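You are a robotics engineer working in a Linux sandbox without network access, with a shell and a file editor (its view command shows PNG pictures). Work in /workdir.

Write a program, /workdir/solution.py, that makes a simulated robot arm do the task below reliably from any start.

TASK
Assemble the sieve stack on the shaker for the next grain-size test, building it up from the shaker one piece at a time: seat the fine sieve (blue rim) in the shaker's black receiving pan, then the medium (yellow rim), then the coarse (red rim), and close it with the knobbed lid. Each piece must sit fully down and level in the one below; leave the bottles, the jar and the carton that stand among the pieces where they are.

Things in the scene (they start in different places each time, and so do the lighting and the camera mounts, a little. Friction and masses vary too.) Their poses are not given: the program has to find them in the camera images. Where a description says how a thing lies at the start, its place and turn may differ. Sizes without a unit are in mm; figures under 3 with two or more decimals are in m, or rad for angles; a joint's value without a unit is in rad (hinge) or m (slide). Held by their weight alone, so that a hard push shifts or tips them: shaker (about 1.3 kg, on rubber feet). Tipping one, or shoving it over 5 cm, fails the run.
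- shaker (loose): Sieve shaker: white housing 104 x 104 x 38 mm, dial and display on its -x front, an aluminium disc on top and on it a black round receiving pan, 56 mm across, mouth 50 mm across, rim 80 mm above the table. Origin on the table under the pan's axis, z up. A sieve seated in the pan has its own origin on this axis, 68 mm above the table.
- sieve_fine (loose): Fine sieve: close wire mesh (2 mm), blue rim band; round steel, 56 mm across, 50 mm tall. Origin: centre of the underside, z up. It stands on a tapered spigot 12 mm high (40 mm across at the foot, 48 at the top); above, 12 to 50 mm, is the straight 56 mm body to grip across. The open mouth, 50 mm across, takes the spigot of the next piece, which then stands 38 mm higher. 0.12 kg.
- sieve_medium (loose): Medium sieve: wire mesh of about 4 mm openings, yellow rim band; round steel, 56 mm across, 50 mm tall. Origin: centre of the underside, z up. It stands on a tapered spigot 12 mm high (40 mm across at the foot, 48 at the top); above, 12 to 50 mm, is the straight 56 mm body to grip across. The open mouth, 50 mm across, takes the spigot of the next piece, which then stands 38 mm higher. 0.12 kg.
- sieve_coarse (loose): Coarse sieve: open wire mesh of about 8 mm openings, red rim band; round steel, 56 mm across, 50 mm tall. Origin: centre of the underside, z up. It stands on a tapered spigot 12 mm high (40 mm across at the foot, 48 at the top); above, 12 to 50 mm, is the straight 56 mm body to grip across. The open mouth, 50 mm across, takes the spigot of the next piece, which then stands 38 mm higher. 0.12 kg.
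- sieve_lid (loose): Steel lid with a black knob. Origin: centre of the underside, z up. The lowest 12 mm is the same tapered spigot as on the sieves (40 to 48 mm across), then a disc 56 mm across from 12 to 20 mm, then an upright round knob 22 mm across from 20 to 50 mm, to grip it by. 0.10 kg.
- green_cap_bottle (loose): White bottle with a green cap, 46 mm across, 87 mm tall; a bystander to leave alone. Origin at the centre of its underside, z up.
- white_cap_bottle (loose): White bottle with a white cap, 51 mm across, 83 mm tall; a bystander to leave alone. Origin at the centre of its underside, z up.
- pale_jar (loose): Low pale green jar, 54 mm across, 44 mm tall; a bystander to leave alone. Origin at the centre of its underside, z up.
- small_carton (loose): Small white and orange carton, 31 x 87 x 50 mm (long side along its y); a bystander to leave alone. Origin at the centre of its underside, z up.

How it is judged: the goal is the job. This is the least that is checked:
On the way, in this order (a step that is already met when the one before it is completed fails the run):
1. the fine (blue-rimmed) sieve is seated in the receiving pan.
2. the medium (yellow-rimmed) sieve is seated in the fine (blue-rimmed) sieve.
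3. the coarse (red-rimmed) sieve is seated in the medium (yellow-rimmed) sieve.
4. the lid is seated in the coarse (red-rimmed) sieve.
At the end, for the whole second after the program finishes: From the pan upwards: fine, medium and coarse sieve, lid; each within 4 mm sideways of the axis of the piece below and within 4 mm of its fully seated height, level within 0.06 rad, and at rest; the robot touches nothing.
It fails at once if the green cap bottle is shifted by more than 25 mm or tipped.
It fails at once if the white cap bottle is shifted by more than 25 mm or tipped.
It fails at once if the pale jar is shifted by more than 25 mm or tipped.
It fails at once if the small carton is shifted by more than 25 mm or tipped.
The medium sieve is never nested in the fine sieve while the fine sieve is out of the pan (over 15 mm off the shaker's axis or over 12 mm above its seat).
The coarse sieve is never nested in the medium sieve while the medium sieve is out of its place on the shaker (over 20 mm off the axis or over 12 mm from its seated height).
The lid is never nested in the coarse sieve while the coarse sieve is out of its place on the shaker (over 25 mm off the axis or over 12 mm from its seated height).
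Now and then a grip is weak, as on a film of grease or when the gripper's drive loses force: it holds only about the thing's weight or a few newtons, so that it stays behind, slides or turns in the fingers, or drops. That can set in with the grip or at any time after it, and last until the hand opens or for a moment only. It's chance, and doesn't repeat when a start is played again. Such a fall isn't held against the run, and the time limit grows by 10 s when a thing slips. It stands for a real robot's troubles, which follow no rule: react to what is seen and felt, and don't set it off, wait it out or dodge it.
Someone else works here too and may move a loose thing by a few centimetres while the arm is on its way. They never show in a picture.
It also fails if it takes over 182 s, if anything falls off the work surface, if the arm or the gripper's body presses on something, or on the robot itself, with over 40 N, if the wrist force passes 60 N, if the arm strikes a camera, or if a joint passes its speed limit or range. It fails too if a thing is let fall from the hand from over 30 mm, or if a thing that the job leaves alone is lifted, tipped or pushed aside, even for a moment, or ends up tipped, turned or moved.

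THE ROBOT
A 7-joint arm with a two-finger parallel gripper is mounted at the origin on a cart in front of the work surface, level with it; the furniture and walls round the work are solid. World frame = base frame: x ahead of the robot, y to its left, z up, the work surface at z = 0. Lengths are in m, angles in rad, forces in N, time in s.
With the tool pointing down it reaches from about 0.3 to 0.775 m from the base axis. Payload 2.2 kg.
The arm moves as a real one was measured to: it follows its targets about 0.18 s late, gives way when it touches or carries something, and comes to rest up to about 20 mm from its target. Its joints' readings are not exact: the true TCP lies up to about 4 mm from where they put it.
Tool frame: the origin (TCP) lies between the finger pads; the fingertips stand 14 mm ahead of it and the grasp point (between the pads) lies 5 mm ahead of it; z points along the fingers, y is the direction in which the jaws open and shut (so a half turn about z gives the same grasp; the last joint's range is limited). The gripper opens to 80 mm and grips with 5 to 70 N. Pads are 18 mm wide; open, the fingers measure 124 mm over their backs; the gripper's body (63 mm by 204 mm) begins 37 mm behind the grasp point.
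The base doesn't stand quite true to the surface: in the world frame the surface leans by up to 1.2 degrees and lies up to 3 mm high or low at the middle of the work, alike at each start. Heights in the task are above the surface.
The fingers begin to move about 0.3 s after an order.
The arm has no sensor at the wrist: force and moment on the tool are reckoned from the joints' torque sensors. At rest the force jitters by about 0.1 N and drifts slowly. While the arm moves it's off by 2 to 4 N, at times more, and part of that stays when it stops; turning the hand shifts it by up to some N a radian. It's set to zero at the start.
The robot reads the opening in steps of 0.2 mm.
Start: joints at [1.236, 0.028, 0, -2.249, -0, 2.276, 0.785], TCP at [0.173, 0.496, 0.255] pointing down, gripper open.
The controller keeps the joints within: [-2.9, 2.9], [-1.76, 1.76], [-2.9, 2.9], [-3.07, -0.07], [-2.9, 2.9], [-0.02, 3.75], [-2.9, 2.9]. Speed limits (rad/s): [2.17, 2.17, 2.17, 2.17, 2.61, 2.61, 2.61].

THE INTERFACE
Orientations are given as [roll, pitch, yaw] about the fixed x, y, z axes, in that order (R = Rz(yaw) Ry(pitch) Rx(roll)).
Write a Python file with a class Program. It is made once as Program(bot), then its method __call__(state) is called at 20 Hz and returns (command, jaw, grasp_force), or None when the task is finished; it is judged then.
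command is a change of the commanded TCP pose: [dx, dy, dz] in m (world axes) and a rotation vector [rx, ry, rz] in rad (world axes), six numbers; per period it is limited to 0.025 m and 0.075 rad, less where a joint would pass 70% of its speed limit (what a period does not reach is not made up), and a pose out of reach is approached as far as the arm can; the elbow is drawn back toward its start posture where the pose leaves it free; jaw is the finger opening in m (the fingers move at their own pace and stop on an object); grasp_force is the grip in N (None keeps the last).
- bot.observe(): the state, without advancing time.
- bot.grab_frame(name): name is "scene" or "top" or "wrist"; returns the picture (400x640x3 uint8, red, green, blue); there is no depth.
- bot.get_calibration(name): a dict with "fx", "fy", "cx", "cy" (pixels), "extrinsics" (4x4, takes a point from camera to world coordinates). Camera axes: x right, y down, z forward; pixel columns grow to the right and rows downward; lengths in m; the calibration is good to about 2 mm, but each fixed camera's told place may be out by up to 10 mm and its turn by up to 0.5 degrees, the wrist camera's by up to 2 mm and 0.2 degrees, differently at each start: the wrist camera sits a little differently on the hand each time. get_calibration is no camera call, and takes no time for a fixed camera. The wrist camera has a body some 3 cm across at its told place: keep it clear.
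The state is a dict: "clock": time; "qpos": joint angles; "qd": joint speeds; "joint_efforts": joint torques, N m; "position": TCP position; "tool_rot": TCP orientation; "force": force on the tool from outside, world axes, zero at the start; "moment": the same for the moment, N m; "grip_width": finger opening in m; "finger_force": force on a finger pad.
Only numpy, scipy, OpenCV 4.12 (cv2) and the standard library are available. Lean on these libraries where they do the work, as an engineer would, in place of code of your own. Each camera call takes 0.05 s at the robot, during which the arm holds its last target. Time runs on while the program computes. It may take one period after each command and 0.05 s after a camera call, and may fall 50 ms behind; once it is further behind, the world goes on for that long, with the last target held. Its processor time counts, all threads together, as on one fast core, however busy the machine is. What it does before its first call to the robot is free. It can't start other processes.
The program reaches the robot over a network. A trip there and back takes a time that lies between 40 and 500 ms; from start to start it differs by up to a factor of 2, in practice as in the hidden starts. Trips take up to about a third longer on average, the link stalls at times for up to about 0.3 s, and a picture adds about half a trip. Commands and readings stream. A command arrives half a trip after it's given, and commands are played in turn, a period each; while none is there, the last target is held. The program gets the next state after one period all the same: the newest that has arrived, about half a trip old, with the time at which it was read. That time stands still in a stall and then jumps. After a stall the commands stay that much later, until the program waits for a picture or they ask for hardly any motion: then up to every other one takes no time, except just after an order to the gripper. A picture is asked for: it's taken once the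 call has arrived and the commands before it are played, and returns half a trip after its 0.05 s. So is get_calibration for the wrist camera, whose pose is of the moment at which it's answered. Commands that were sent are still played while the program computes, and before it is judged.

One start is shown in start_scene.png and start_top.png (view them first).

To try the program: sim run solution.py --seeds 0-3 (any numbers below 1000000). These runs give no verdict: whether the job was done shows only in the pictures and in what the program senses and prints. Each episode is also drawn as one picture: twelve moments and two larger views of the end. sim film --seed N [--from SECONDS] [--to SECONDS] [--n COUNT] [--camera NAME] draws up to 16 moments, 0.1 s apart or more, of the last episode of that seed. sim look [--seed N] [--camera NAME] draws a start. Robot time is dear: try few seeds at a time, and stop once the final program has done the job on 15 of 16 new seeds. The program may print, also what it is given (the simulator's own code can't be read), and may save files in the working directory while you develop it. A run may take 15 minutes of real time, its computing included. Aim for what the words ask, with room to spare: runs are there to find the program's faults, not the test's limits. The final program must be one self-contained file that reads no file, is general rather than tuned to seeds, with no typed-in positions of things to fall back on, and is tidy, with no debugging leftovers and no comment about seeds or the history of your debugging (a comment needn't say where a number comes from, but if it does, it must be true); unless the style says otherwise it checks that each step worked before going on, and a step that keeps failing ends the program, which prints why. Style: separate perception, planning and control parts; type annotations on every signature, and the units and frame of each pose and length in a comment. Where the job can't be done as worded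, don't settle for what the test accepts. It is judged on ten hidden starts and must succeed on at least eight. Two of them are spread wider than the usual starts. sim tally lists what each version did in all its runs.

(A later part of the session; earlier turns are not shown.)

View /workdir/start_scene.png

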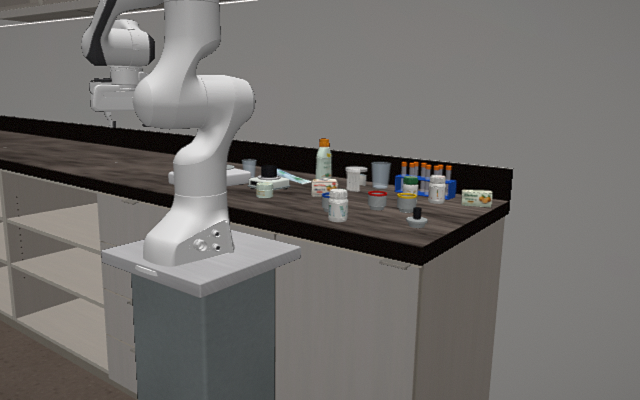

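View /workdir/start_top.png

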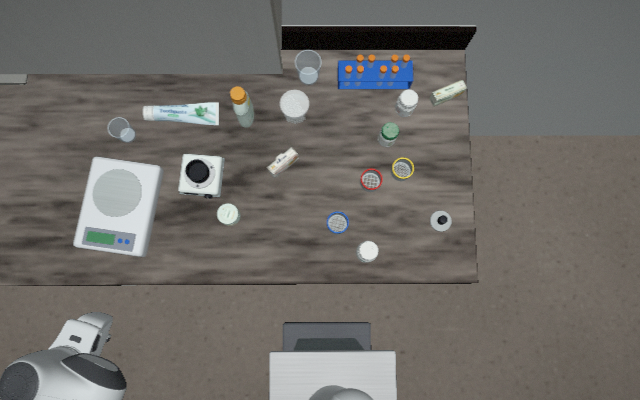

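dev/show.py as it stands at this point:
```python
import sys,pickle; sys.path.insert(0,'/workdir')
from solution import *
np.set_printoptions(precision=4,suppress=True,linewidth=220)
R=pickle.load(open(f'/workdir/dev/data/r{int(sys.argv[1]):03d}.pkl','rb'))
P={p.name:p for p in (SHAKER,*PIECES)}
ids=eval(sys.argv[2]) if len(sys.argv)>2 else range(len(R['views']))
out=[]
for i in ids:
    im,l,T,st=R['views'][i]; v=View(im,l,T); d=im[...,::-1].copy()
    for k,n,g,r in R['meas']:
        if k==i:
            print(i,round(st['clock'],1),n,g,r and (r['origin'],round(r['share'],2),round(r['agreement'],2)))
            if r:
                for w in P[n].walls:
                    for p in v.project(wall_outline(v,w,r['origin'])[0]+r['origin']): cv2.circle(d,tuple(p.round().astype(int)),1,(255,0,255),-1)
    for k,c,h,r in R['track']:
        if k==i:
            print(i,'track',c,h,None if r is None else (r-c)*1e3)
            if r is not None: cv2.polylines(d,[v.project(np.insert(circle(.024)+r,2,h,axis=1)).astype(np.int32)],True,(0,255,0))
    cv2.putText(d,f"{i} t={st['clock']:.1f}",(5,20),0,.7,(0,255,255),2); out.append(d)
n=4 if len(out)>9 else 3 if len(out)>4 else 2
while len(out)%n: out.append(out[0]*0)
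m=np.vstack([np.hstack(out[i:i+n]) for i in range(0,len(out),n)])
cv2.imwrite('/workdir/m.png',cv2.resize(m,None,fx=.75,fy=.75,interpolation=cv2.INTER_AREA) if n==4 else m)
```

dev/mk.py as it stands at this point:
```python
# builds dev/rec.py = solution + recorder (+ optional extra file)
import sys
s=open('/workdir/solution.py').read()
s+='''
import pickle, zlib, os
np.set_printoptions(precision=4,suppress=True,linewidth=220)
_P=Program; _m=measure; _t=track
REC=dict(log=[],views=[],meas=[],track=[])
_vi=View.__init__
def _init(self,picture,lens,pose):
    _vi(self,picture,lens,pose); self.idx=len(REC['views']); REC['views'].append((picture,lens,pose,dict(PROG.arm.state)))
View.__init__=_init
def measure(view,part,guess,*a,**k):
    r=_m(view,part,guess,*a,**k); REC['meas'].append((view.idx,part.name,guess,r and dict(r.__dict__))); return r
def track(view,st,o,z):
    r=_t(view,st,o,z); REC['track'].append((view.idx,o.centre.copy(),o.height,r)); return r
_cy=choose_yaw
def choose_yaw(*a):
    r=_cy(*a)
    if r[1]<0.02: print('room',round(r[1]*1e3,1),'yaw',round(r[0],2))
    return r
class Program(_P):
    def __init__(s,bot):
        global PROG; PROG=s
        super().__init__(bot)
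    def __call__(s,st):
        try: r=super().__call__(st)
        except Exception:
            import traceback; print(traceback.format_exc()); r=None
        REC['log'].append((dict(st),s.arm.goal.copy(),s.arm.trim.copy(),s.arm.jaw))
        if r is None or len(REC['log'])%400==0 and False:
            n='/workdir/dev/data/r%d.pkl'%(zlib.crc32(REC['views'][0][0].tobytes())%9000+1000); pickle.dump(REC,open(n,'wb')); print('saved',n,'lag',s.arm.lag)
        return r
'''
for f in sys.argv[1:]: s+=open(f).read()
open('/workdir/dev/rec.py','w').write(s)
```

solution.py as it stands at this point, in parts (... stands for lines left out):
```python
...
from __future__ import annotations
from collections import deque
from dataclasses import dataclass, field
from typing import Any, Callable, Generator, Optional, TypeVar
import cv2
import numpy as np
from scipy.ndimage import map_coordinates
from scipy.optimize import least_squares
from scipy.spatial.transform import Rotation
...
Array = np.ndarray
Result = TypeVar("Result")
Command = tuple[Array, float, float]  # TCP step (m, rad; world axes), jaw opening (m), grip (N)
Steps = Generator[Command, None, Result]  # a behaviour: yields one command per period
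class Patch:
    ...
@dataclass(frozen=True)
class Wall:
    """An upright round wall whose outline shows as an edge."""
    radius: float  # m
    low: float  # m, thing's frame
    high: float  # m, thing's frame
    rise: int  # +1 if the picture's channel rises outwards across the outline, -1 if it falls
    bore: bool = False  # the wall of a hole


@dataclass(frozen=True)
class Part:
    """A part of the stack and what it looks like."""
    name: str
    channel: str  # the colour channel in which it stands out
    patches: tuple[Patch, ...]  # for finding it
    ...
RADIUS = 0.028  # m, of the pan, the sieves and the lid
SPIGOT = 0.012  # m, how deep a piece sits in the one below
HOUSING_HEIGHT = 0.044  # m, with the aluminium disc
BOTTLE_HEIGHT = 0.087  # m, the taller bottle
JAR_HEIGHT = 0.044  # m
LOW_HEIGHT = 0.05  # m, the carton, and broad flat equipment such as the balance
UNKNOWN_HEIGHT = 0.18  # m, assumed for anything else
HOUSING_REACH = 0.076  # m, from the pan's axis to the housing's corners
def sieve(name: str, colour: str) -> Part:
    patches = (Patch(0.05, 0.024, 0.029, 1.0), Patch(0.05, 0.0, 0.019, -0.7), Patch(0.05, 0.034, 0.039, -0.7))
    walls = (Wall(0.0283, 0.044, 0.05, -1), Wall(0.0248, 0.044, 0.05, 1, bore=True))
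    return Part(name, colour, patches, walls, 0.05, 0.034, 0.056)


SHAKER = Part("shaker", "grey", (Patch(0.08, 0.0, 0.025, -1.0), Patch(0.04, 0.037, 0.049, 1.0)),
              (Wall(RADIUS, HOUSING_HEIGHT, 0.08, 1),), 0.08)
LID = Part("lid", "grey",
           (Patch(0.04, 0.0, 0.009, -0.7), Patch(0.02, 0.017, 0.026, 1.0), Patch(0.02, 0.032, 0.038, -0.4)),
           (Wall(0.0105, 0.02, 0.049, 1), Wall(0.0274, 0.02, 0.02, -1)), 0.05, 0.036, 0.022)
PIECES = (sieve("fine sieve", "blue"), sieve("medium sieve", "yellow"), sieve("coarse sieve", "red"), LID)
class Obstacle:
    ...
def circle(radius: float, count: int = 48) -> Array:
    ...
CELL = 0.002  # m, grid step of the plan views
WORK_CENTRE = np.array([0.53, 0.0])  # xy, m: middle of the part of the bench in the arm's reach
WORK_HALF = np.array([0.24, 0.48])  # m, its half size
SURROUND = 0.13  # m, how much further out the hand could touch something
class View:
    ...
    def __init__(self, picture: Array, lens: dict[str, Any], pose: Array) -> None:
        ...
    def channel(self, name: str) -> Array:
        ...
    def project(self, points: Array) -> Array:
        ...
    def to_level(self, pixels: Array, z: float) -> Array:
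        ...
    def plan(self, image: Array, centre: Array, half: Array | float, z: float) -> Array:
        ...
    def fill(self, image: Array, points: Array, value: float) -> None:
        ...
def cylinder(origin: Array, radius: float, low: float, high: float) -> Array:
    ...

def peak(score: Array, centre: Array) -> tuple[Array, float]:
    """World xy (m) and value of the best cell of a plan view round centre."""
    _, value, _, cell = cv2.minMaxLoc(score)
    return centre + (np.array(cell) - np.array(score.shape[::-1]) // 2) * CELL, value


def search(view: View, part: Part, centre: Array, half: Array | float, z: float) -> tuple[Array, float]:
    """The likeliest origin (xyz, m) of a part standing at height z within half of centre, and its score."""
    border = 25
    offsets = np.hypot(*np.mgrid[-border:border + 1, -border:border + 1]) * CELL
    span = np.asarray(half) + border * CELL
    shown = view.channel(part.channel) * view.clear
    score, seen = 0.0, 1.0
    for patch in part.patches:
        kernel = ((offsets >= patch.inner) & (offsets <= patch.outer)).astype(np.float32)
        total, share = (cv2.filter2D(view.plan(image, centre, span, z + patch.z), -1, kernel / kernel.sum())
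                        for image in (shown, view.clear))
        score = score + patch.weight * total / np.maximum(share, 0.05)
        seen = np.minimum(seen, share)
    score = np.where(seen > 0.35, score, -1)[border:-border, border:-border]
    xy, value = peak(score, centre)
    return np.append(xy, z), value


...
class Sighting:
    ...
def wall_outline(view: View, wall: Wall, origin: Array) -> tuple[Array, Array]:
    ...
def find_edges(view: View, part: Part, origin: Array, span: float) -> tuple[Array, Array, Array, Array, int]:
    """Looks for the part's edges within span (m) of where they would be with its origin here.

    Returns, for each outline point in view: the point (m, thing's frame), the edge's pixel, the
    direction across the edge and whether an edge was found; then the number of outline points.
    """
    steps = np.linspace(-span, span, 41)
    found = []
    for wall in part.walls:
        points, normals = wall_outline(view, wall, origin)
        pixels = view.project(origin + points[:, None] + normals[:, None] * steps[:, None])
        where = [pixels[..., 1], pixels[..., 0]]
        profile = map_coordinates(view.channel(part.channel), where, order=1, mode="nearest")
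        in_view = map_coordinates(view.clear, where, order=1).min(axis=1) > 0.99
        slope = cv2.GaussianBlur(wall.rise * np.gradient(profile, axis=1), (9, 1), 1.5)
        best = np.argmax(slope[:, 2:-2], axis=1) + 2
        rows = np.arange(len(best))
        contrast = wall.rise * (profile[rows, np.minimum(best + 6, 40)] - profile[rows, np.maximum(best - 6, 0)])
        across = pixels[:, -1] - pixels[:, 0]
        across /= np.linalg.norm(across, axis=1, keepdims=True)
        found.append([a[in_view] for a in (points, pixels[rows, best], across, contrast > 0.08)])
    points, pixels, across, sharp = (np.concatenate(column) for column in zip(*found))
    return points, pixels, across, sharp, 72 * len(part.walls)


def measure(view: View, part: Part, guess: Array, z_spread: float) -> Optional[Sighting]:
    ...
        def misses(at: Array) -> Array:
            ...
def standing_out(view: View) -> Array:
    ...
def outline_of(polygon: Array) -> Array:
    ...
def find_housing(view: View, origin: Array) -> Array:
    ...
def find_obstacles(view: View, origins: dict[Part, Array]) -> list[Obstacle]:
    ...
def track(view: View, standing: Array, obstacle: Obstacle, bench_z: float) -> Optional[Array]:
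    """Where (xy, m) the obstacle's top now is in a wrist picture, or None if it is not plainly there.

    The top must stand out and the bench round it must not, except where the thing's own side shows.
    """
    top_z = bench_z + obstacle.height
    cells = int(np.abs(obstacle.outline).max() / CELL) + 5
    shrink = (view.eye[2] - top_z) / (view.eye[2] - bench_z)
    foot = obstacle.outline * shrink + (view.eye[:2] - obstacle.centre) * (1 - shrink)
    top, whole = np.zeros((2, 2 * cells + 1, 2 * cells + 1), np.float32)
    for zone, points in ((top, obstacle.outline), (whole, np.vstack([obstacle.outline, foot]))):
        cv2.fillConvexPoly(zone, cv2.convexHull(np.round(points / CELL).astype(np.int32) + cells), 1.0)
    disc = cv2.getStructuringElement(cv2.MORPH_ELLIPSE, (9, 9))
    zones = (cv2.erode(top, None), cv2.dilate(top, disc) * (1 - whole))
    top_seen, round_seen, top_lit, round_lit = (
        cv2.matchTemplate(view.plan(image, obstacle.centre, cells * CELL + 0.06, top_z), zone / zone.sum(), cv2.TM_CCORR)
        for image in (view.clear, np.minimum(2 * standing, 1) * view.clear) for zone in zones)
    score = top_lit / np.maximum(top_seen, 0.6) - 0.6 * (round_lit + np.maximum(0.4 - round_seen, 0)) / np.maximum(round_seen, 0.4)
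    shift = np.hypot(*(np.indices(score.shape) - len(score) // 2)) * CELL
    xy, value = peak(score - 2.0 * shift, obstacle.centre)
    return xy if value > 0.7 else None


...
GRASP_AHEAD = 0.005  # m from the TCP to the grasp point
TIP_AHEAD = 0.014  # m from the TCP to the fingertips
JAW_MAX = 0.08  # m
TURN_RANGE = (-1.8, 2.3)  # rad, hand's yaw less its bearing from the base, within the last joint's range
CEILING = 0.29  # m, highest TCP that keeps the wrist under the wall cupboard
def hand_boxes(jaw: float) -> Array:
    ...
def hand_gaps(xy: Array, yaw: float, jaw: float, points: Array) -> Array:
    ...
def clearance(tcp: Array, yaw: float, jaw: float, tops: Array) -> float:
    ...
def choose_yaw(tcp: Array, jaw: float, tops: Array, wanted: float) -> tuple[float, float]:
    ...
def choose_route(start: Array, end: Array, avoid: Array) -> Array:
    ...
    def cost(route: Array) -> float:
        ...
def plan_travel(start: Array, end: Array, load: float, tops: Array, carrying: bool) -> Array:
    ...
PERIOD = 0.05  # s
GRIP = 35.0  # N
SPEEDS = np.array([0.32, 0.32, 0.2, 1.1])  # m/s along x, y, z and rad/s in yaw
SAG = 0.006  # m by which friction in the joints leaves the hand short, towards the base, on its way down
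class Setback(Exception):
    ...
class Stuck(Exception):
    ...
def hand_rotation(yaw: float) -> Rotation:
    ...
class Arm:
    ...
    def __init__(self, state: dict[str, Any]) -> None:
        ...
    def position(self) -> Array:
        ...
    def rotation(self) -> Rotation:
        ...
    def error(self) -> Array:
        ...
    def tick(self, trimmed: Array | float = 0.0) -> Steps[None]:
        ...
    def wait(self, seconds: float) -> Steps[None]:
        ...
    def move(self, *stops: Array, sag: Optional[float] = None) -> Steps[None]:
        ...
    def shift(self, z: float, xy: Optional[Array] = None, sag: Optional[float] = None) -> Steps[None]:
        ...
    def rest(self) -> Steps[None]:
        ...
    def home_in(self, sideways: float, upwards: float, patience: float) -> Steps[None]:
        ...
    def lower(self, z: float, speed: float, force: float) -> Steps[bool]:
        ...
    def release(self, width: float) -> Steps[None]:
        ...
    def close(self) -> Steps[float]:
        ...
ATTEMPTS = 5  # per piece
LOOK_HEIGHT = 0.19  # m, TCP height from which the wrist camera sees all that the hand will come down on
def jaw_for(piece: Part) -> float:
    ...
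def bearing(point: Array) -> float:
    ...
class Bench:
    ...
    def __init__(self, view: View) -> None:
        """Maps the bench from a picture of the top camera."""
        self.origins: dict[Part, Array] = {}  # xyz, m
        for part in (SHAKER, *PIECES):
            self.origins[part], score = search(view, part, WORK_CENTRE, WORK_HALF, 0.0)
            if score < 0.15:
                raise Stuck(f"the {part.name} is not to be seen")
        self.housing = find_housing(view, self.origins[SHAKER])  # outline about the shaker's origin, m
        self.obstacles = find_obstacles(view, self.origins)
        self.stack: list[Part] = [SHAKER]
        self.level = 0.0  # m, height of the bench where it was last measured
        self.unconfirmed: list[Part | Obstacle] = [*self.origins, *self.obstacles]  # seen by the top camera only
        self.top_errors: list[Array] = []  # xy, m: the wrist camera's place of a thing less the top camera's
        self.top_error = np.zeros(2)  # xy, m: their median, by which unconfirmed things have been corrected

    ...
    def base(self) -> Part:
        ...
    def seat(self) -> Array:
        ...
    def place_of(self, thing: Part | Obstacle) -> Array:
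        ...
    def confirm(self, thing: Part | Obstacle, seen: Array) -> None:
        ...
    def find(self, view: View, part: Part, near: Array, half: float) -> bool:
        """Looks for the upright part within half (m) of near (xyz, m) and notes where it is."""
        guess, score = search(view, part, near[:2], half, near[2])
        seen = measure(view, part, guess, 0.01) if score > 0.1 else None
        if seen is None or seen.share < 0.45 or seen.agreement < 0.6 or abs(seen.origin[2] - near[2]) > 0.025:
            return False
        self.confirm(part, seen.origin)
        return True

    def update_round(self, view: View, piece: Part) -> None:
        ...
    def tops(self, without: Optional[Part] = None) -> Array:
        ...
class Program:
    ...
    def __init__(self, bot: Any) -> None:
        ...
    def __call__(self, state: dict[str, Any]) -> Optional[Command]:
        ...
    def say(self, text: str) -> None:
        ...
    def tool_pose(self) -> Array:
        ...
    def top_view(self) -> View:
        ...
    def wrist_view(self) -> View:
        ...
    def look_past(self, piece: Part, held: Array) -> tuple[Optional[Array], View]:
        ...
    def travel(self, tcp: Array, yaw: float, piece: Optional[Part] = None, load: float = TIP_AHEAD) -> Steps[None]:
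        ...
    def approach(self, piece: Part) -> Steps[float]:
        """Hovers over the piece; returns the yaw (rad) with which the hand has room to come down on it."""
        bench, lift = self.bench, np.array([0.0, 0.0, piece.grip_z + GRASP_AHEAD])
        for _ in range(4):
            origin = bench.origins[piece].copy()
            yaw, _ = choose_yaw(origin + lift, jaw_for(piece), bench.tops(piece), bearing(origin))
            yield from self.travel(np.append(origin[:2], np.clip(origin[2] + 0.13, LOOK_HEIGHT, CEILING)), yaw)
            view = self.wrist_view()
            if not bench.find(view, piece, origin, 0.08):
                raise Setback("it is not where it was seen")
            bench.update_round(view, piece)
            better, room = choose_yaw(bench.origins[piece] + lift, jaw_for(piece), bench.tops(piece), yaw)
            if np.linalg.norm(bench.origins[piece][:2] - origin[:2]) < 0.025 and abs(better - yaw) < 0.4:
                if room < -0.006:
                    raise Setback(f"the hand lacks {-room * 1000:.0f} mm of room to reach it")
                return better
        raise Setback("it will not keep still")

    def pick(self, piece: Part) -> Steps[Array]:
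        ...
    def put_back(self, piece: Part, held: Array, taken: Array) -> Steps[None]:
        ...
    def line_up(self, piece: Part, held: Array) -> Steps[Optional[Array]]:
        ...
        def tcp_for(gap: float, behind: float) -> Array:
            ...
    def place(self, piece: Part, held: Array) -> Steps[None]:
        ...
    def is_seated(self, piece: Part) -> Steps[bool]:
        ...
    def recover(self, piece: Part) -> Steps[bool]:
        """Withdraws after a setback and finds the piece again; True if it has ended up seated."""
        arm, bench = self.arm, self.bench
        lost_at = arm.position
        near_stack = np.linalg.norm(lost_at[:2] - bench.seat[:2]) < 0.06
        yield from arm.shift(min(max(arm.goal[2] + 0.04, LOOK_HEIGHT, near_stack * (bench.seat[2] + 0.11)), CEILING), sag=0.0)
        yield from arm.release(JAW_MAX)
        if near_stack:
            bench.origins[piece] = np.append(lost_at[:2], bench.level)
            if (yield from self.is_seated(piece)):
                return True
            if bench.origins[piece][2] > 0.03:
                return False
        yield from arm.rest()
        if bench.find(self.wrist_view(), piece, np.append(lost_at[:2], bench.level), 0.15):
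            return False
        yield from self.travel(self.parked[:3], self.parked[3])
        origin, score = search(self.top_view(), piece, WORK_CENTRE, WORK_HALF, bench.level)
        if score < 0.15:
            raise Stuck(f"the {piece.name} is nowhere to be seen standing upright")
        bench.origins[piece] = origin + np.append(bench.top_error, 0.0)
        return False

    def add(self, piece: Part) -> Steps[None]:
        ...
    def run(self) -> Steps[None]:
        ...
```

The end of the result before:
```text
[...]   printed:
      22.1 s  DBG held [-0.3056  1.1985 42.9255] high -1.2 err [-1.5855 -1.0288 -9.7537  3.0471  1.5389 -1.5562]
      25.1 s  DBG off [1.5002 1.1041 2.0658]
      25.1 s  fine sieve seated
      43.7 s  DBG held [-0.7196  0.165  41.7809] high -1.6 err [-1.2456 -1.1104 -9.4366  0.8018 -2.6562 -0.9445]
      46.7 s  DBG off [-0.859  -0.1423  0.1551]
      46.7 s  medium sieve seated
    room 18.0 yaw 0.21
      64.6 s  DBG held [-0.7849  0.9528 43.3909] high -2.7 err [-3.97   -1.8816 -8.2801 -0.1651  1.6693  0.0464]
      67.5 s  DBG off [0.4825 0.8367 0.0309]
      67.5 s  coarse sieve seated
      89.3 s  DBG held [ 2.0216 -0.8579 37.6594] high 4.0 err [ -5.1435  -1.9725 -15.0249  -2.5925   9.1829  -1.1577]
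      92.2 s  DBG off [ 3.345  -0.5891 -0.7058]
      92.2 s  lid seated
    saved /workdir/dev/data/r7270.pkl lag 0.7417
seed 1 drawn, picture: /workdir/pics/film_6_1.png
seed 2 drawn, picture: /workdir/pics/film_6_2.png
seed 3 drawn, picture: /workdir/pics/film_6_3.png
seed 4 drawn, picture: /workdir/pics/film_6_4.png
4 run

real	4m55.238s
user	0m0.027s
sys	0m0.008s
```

```bash
cd /workdir; python3 dev/show.py 4933 | grep -n "lid" ; python3 dev/show.py 7270 | grep "lid"; python3 dev/show.py 4933 "range(20,29)" >/dev/null
```

View /workdir/m.png

```text
32:20 71.8 lid [0.627  0.3081 0.    ] (array([ 0.628 ,  0.3106, -0.0011]), 1.0, 0.95)
34:21 74.0 lid [ 0.628   0.3066 -0.0011] (array([ 0.6281,  0.3099, -0.0011]), 1.0, 0.89)
36:22 76.3 lid [ 0.6261  0.3159 -0.0011] (array([ 0.6258,  0.3134, -0.0007]), 0.98, 0.82)
37:23 81.2 lid [0.6305 0.316  0.019 ] (array([0.6296, 0.3187, 0.0247]), 0.3, 1.0)
38:24 85.5 lid [ 0.5774 -0.0545  0.2204] (array([ 0.5773, -0.0549,  0.22  ]), 0.31, 1.0)
40:25 90.1 lid [ 0.6253 -0.0361  0.2083] (array([ 0.6255, -0.0364,  0.2082]), 0.31, 1.0)
42:26 95.3 lid [ 0.6476 -0.01    0.1844] (array([ 0.6482, -0.0085,  0.1862]), 1.0, 0.26)
43:27 97.7 lid [ 0.6476 -0.01    0.1844] (array([ 0.6483, -0.0085,  0.1864]), 1.0, 0.24)
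44:28 98.8 lid [ 0.5707 -0.0849 -0.0011] (array([ 0.559 , -0.0984, -0.0281]), 1.0, 0.17)
45:30 107.5 lid [ 0.6355 -0.0359 -0.0011] (array([ 0.6465, -0.038 ,  0.0141]), 1.0, 0.19)
46:31 110.3 lid [ 0.6352 -0.0359 -0.0011] (array([ 0.6409, -0.0366, -0.0047]), 1.0, 0.21)
47:33 119.6 lid [ 0.5975 -0.0119 -0.0011] (array([ 0.6084, -0.0175,  0.022 ]), 1.0, 0.15)
48:34 123.3 lid [ 0.6516 -0.034   0.1844] (array([ 0.6591, -0.0319,  0.1982]), 1.0, 0.47)
49:35 124.4 lid [ 0.5942 -0.0197 -0.0011] (array([ 0.6129, -0.0255,  0.0499]), 1.0, 0.17)
50:37 133.2 lid [ 0.5895 -0.0259 -0.0011] (array([ 0.5984, -0.0275,  0.0173]), 1.0, 0.14)
51:38 137.0 lid [ 0.6476 -0.02    0.1844] (array([ 0.6542, -0.0158,  0.1983]), 1.0, 0.45)
52:39 138.1 lid [ 0.5884 -0.0352 -0.0011] (array([ 0.6045, -0.0332,  0.042 ]), 1.0, 0.17)
53:41 146.7 lid [ 0.5895 -0.0259 -0.0011] (array([ 0.5998, -0.0271,  0.021 ]), 1.0, 0.14)
54:42 150.8 lid [ 0.6476 -0.02    0.1844] (array([ 0.6542, -0.0158,  0.1983]), 1.0, 0.45)
55:43 152.0 lid [ 0.5884 -0.0352 -0.0011] (array([ 0.6033, -0.0339,  0.0384]), 1.0, 0.17)
13 49.6 lid [ 0.5881 -0.0324  0.    ] (array([ 0.5882, -0.0339, -0.002 ]), 1.0, 0.99)
19 70.3 lid [ 0.5842 -0.0359 -0.002 ] (array([ 0.586 , -0.0345, -0.0004]), 1.0, 0.99)
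20 72.8 lid [ 0.584  -0.0345 -0.0004] (array([ 0.5856, -0.0344, -0.0005]), 1.0, 0.99)
21 75.2 lid [ 0.5876 -0.0324 -0.0005] (array([ 0.5854, -0.0318,  0.0002]), 0.97, 0.85)
22 80.2 lid [ 0.5901 -0.0312  0.0192] (array([ 0.5908, -0.0315,  0.0237]), 0.31, 1.0)
23 83.7 lid [0.3775 0.1591 0.217 ] (array([0.3778, 0.1595, 0.2173]), 0.31, 1.0)
24 86.5 lid [0.4175 0.1492 0.2027] (array([0.4175, 0.149 , 0.2025]), 0.31, 1.0)
25 92.2 lid [0.4195 0.1471 0.1816] (array([0.4209, 0.1485, 0.1809]), 1.0, 0.88)
```

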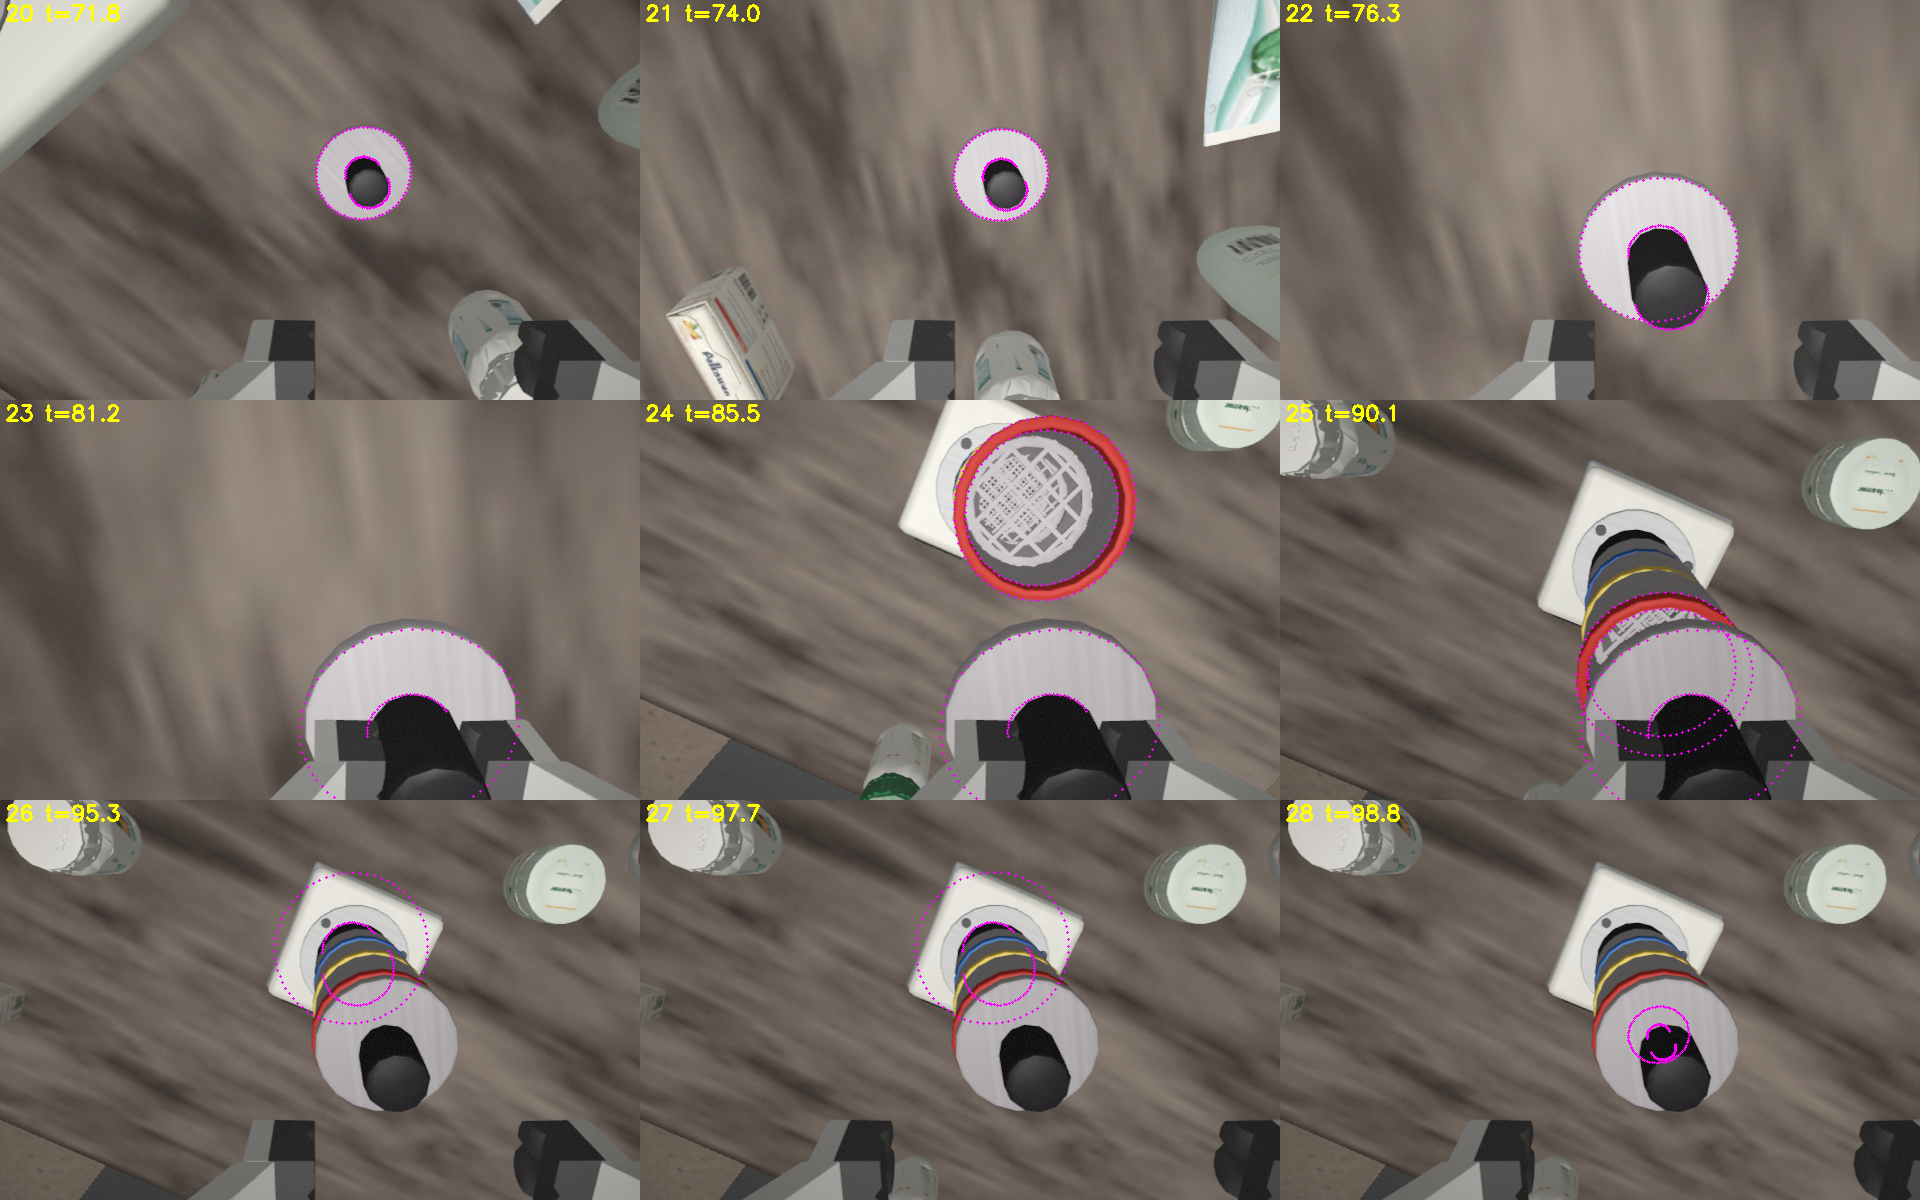

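```bash
cd /workdir; cat > dev/t5.py <<'E'
import sys,pickle,dataclasses; sys.path.insert(0,'/workdir')
from solution import *
np.set_printoptions(precision=1,suppress=True,linewidth=220)
def mkview(R,i):
    im,l,T,st=R['views'][i]; v=View(im,l,T); tool=np.eye(4); tool[:3,:3]=Rotation.from_euler('xyz',st['tool_rot']).as_matrix(); tool[:3,3]=st['position']
    gap=st['grip_width']/2-.002
    for side in (-1,1):
        c=np.array([[x,side*y,z,1.] for x in(-.012,.012) for y,z in((gap,.016),(gap+.018,.016),(gap,-.02),(gap+.03,-.02))]); v.fill(v.clear,(c@tool.T)[:,:3],0.)
    return v,tool
for r in (1,6658,4933,7270):
    R=pickle.load(open(f'dev/data/r{r:03d}.pkl','rb')); L=R['log']
    ev=[(k,a[3],b[3]) for k,(a,b) in enumerate(zip(L,L[1:])) if (a[3]==0)!=(b[3]==0)]
    print(r,'TCP at grasp/release',[(L[k+14][0]['position'][2]*1e3).round(1) if b==0 else (L[k][0]['position'][2]*1e3).round(1) for k,a,b in ev])
    tg=L[ev[6][0]+14][0]; Tg=Rotation.from_euler('xyz',tg['tool_rot'])
    lids=[(k,m) for k,n,g,m in R['meas'] if n=='lid' and m and m['agreement']>.65]
    t=[(k,m) for k,m in lids if R['views'][k][3]['clock']<tg['clock']][-1]; h=[(k,m) for k,m in lids if R['views'][k][3]['clock']>tg['clock']][0]
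    for rd,rk,zd,zk in [(.028,.011,.02,.05),(.0278,.0108,.02,.048),(.0277,.0105,.02,.048),(.0274,.0105,.02,.049),(.028,.0105,.02,.048),(.0277,None,.02,.048)]:
        Q=dataclasses.replace(LID,walls=((Wall(rk,zd,zk,1),) if rk else ())+(Wall(rd,zd,zd,-1),))
        v,_=mkview(R,t[0]); a=measure(v,Q,t[1]['origin'],.01); v,T=mkview(R,h[0]); b=measure(v,Q,h[1]['origin'],.01)
        print('  ',rd,rk,zk,'table z',round(a.origin[2]*1e3,1),'-> held',Tg.inv().apply(a.origin-tg['position'])*1e3,'in hand',T[:3,:3].T@(b.origin-T[:3,3])*1e3,round(a.agreement,2),round(b.agreement,2))
    print('   coarse',[m['origin']*1e3 for k,n,g,m in R['meas'] if n=='coarse sieve' and m][-1])
E
python3 dev/t5.py
```

```text
1 TCP at grasp/release [np.float64(45.2), np.float64(108.1), np.float64(42.0), np.float64(146.2), np.float64(43.2), np.float64(184.1), np.float64(41.1), np.float64(216.4)]
   0.028 0.011 0.05 table z -1.1 -> held [ 0.2 -0.3 42.2] in hand [ 0.8  0.6 34.7] 0.71 0.97
   0.0278 0.0108 0.048 table z 2.0 -> held [ 1.  -0.6 39.1] in hand [ 1.1  0.5 34.6] 0.85 0.97
   0.0277 0.0105 0.048 table z 3.2 -> held [ 1.5 -0.8 37.9] in hand [ 0.9  0.7 35.4] 0.84 1.0
   0.0274 0.0105 0.049 table z 2.8 -> held [ 1.9 -0.8 38.3] in hand [ 1.7  0.4 34.1] 0.85 0.98
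   0.028 0.0105 0.048 table z 2.5 -> held [ 1.1 -0.7 38.6] in hand [ 0.   1.1 36.8] 0.82 1.0
   0.0277 None 0.048 table z 0.9 -> held [ 1.4 -0.5 40.2] in hand [-0.2  1.4 38.5] 0.84 1.0
   coarse [545.8 341.7 144.2]
6658 TCP at grasp/release [np.float64(41.5), np.float64(112.2), np.float64(44.6), np.float64(151.0), np.float64(43.1), np.float64(190.1), np.float64(41.1), np.float64(226.5)]
   0.028 0.011 0.05 table z -4.3 -> held [-1.2  0.8 45.4] in hand [ 0.8 -2.1 37.3] 0.66 1.0
   0.0278 0.0108 0.048 table z -1.1 -> held [-0.3  0.5 42.2] in hand [ 1.2 -2.2 37. ] 0.88 1.0
   0.0277 0.0105 0.048 table z -0.1 -> held [ 0.2  0.3 41.1] in hand [ 1.1 -2.  37.7] 0.9 1.0
   0.0274 0.0105 0.049 table z -0.2 -> held [ 0.6  0.3 41.3] in hand [ 1.9 -2.3 36.2] 0.83 1.0
   0.028 0.0105 0.048 table z -1.0 -> held [-0.4  0.4 42. ] in hand [ 0.2 -1.6 39.2] 0.87 1.0
   0.0277 None 0.048 table z -0.9 -> held [ 0.3  0.6 42. ] in hand [ 0.2 -1.4 40.4] 0.85 1.0
   coarse [ 506.7 -220.2  147.6]
4933 TCP at grasp/release [np.float64(43.9), np.float64(111.0), np.float64(42.8), np.float64(154.0), np.float64(44.3), np.float64(188.4), np.float64(40.7), np.float64(225.7)]
   0.028 0.011 0.05 table z -4.8 -> held [-1.6  1.3 45.5] in hand [ 1.4 -1.2 36.7] 0.68 0.98
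   0.0278 0.0108 0.048 table z -1.8 -> held [-0.8  1.  42.5] in hand [ 1.7 -1.2 36.6] 0.86 1.0
   0.0277 0.0105 0.048 table z -0.9 -> held [-0.4  0.9 41.6] in hand [ 1.6 -1.  37.2] 0.94 1.0
   0.0274 0.0105 0.049 table z -0.8 -> held [ 0.1  0.7 41.4] in hand [ 2.4 -1.3 35.9] 0.82 1.0
   0.028 0.0105 0.048 table z -1.9 -> held [-1.   1.  42.5] in hand [ 0.8 -0.6 38.7] 0.94 1.0
   0.0277 None 0.048 table z -0.9 -> held [-0.1  0.8 41.6] in hand [ 0.4 -0.1 41.1] 0.87 1.0
   coarse [621.6 -36.  146.4]
7270 TCP at grasp/release [np.float64(42.3), np.float64(107.0), np.float64(38.5), np.float64(145.3), np.float64(41.9), np.float64(183.9), np.float64(42.5), np.float64(223.3)]
   0.028 0.011 0.05 table z -3.8 -> held [-0.9  0.5 46.3] in hand [ 0.6 -0.3 38.8] 0.73 1.0
   0.0278 0.0108 0.048 table z -0.6 -> held [-0.   0.1 43.1] in hand [ 0.9 -0.3 38.6] 0.86 1.0
   0.0277 0.0105 0.048 table z 0.7 -> held [ 0.5 -0.1 41.9] in hand [ 0.8 -0.1 39.4] 0.85 1.0
   0.0274 0.0105 0.049 table z 0.2 -> held [ 0.8 -0.2 42.3] in hand [ 1.7 -0.5 37.8] 0.85 1.0
   0.028 0.0105 0.048 table z -0.0 -> held [ 0.1  0.  42.6] in hand [-0.   0.2 40.8] 0.82 1.0
   0.0277 None 0.048 table z -1.6 -> held [ 0.4  0.2 44.2] in hand [-0.1  0.5 42.3] 0.82 1.0
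   coarse [417.5 149.1 143.6]
```

```bash
cd /workdir; python3 - <<'E'
s=open('solution.py').read()
def rep(a,b,n=1):
    global s
    assert s.count(a)>=1,a
    s=s.replace(a,b)
rep("(Wall(0.0105, 0.02, 0.049, 1), Wall(0.0274, 0.02, 0.02, -1))","(Wall(0.0105, 0.02, 0.048, 1, weight=0.25), Wall(0.0277, 0.02, 0.02, -1))")
rep("    bore: bool = False  # the wall of a hole\n","    bore: bool = False  # the wall of a hole\n    weight: float = 1.0  # how much its outline counts in a fit\n")
rep("across /= np.linalg.norm(across, axis=1, keepdims=True)","across *= wall.weight / np.linalg.norm(across, axis=1, keepdims=True)")
rep("the\n    direction across the edge and","the\n    weighted direction across the edge and")
rep('''z: float) -> tuple[Array, float]:
    """The likeliest origin (xyz, m) of a part standing at height z within half of centre, and its score."""''','''z: float) -> list[Array]:
    """Likely origins (xyz, m), best first, of a part standing at height z within half of centre (xy, m)."""''')
rep('''    xy, value = peak(score, centre)
    return np.append(xy, z), value
''','''    peaks = np.argwhere((score == cv2.dilate(score, np.ones((15, 15), np.uint8))) & (score > 0.15))
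    peaks = peaks[np.argsort(-score[tuple(peaks.T)])[:4]]
    return [np.append(centre + (cell - np.array(score.shape) // 2)[::-1] * CELL, z) for cell in peaks]
''')
a=s.index("def peak(");b=s.index("def search(");s=s[:a]+s[b:]
rep('''    xy, value = peak(score - 2.0 * shift, obstacle.centre)
    return xy if value > 0.7 else None''','''    _, value, _, cell = cv2.minMaxLoc(score - 2.0 * shift)
    return obstacle.centre + (np.array(cell) - len(score) // 2) * CELL if value > 0.7 else None''')
rep('''            self.origins[part], score = search(view, part, WORK_CENTRE, WORK_HALF, 0.0)
            if score < 0.15:
                raise Stuck(f"the {part.name} is not to be seen")
''','''            candidates = search(view, part, WORK_CENTRE, WORK_HALF, 0.0)
            if not candidates:
                raise Stuck(f"the {part.name} is not to be seen")
            self.origins[part] = candidates[0]
''')
rep('''        guess, score = search(view, part, near[:2], half, near[2])
        seen = measure(view, part, guess, 0.01) if score > 0.1 else None
        if seen is None or seen.share < 0.45 or seen.agreement < 0.6 or abs(seen.origin[2] - near[2]) > 0.025:
            return False
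        self.confirm(part, seen.origin)
        return True
''','''        for guess in [*search(view, part, near[:2], half, near[2]), near]:
            seen = measure(view, part, guess, 0.01)
            if seen and seen.share > 0.45 and seen.agreement > 0.62 and abs(seen.origin[2] - near[2]) < 0.025:
                self.confirm(part, seen.origin)
                return True
        return False
''')
rep('''        origin, score = search(self.top_view(), piece, WORK_CENTRE, WORK_HALF, bench.level)
        if score < 0.15:
''','''        candidates = [origin for origin in search(self.top_view(), piece, WORK_CENTRE, WORK_HALF, bench.level)
                      if np.linalg.norm(origin[:2] - bench.seat[:2]) > 0.07]
        if not candidates:
''')
rep("bench.origins[piece] = origin + np.append","bench.origins[piece] = candidates[0] + np.append")
rep('''            yaw, _ = choose_yaw(origin + lift, jaw_for(piece), bench.tops(piece), bearing(origin))
            yield from self.travel(np.append(origin[:2], np.clip(origin[2] + 0.13, LOOK_HEIGHT, CEILING)), yaw)
''','''            yaw, room = choose_yaw(origin + lift, jaw_for(piece), bench.tops(piece), bearing(origin))
            height = max(LOOK_HEIGHT, origin[2] + 0.13, bench.seat[2] + 0.06 if room < 0.005 else 0.0)
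            yield from self.travel(np.append(origin[:2], min(height, CEILING)), yaw)
''')
open('solution.py','w').write(s)
m=open('dev/mk.py').read()
m=m.replace("if r is None or len(REC['log'])%400==0 and False:","if r is None or (st['clock']>178 and not REC.get('late')):\n            REC['late']=1")
open('dev/mk.py','w').write(m)
E
cat > dev/drop.py <<'E'

# development only: let go of the piece once, part of the way along the carry
_R=Program
class Program(_R):
    done=None
    def __call__(s,st):
        r=super().__call__(st)
        if r is None: return r
        if s.done is None:
            s.done={}; s.rng=np.random.default_rng(zlib.crc32(REC['views'][0][0].tobytes())); s.t0=None; s.until=-1; s.which=set(s.rng.choice(4,2,replace=False)+1)
        n=len(s.bench.stack)
        if s.arm.holding is None: s.t0=None
        elif s.t0 is None: s.t0=st['clock']+s.rng.uniform(2.2,5.0)
        if s.t0 and st['clock']>s.t0 and n not in s.done and n in s.which:
            s.done[n]=1; s.until=st['clock']+1.0; print('INJECT',n,round(st['clock'],1),st['position'])
        if st['clock']<s.until and s.arm.holding: return r[0],s.arm.holding+0.004,r[2]
        return r
E
python3 dev/mk.py dev/drop.py; time sim run dev/rec.py --seeds 5-8
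```

```bash
cd /workdir; sim film --seed 2 --from 51.5 --to 56 --n 12 --camera wrist
```

```text
seed 5: ran (49.32 s, 0.51 s of it while the program computed)
  peaks (forces smoothed over 0.04 s; joint_speed as a share of its limit): {'wrist_N': 10.24, 'joint_speed': 0.45}
  printed:
      21.4 s  DBG held [-0.5056  0.7449 41.9416] high 0.9 err [ -1.3224  -1.1046 -11.8884  -2.7237  -5.4724  -0.3051]
      24.2 s  DBG off [0.6051 1.849  3.417 ]
      24.2 s  fine sieve seated
    INJECT 2 36.7 [ 0.6112 -0.2602  0.1884]
      38.5 s  medium sieve: it slipped out of the fingers
      47.3 s  giving up: the medium sieve is nowhere to be seen standing upright
    saved /workdir/dev/data/r9607.pkl lag 0.7167000000000001
seed 6: ran (48.38 s, 0.42 s of it while the program computed)
  peaks (forces smoothed over 0.04 s; joint_speed as a share of its limit): {'wrist_N': 3.48, 'joint_speed': 0.49}
  printed:
      21.3 s  DBG held [-0.9424  1.0997 43.8713] high 1.1 err [  1.1212  -0.5513 -12.0666   1.5841  -4.8937   1.0587]
      23.8 s  DBG off [0.1778 0.7479 3.1731]
      23.8 s  fine sieve seated
    INJECT 2 36.6 [0.5438 0.0534 0.1604]
      38.6 s  medium sieve: it slipped out of the fingers
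      46.4 s  giving up: the medium sieve is nowhere to be seen standing upright
    saved /workdir/dev/data/r5009.pkl lag 0.6000000000000001
seed 7: ran (27.46 s, 0.42 s of it while the program computed)
  peaks (forces smoothed over 0.04 s; joint_speed as a share of its limit): {'wrist_N': 2.64, 'joint_speed': 0.35}
  printed:
    INJECT 1 15.7 [0.4619 0.1494 0.1539]
      17.9 s  fine sieve: it slipped out of the fingers
      25.6 s  giving up: the fine sieve is nowhere to be seen standing upright
    saved /workdir/dev/data/r8548.pkl lag 0.6000000000000001
seed 8: ran (47.38 s, 0.46 s of it while the program computed)
  peaks (forces smoothed over 0.04 s; joint_speed as a share of its limit): {'wrist_N': 7.35, 'joint_speed': 0.44}; upsets: ['sieve_fine was moved 16 mm at 4.8 s']
  printed:
      21.5 s  DBG held [-0.0188 -0.7767 40.8256] high -0.5 err [ -0.1576  -1.8785 -10.5171  -0.6944   1.8749  -0.9766]
      24.1 s  DBG off [1.1277 0.1165 1.1205]
      24.1 s  fine sieve seated
    INJECT 2 35.3 [ 0.3855 -0.1108  0.1459]
      37.0 s  medium sieve: it slipped out of the fingers
      45.4 s  giving up: the medium sieve is nowhere to be seen standing upright
    saved /workdir/dev/data/r1610.pkl lag 0.6334
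seed 5 drawn, picture: /workdir/pics/film_10_5.png
seed 6 drawn, picture: /workdir/pics/film_10_6.png
seed 7 drawn, picture: /workdir/pics/film_10_7.png
seed 8 drawn, picture: /workdir/pics/film_10_8.png
4 run

real	0m55.528s
user	0m0.028s
sys	0m0.012s
```

```text
picture: /workdir/pics/part_0_2.png
```

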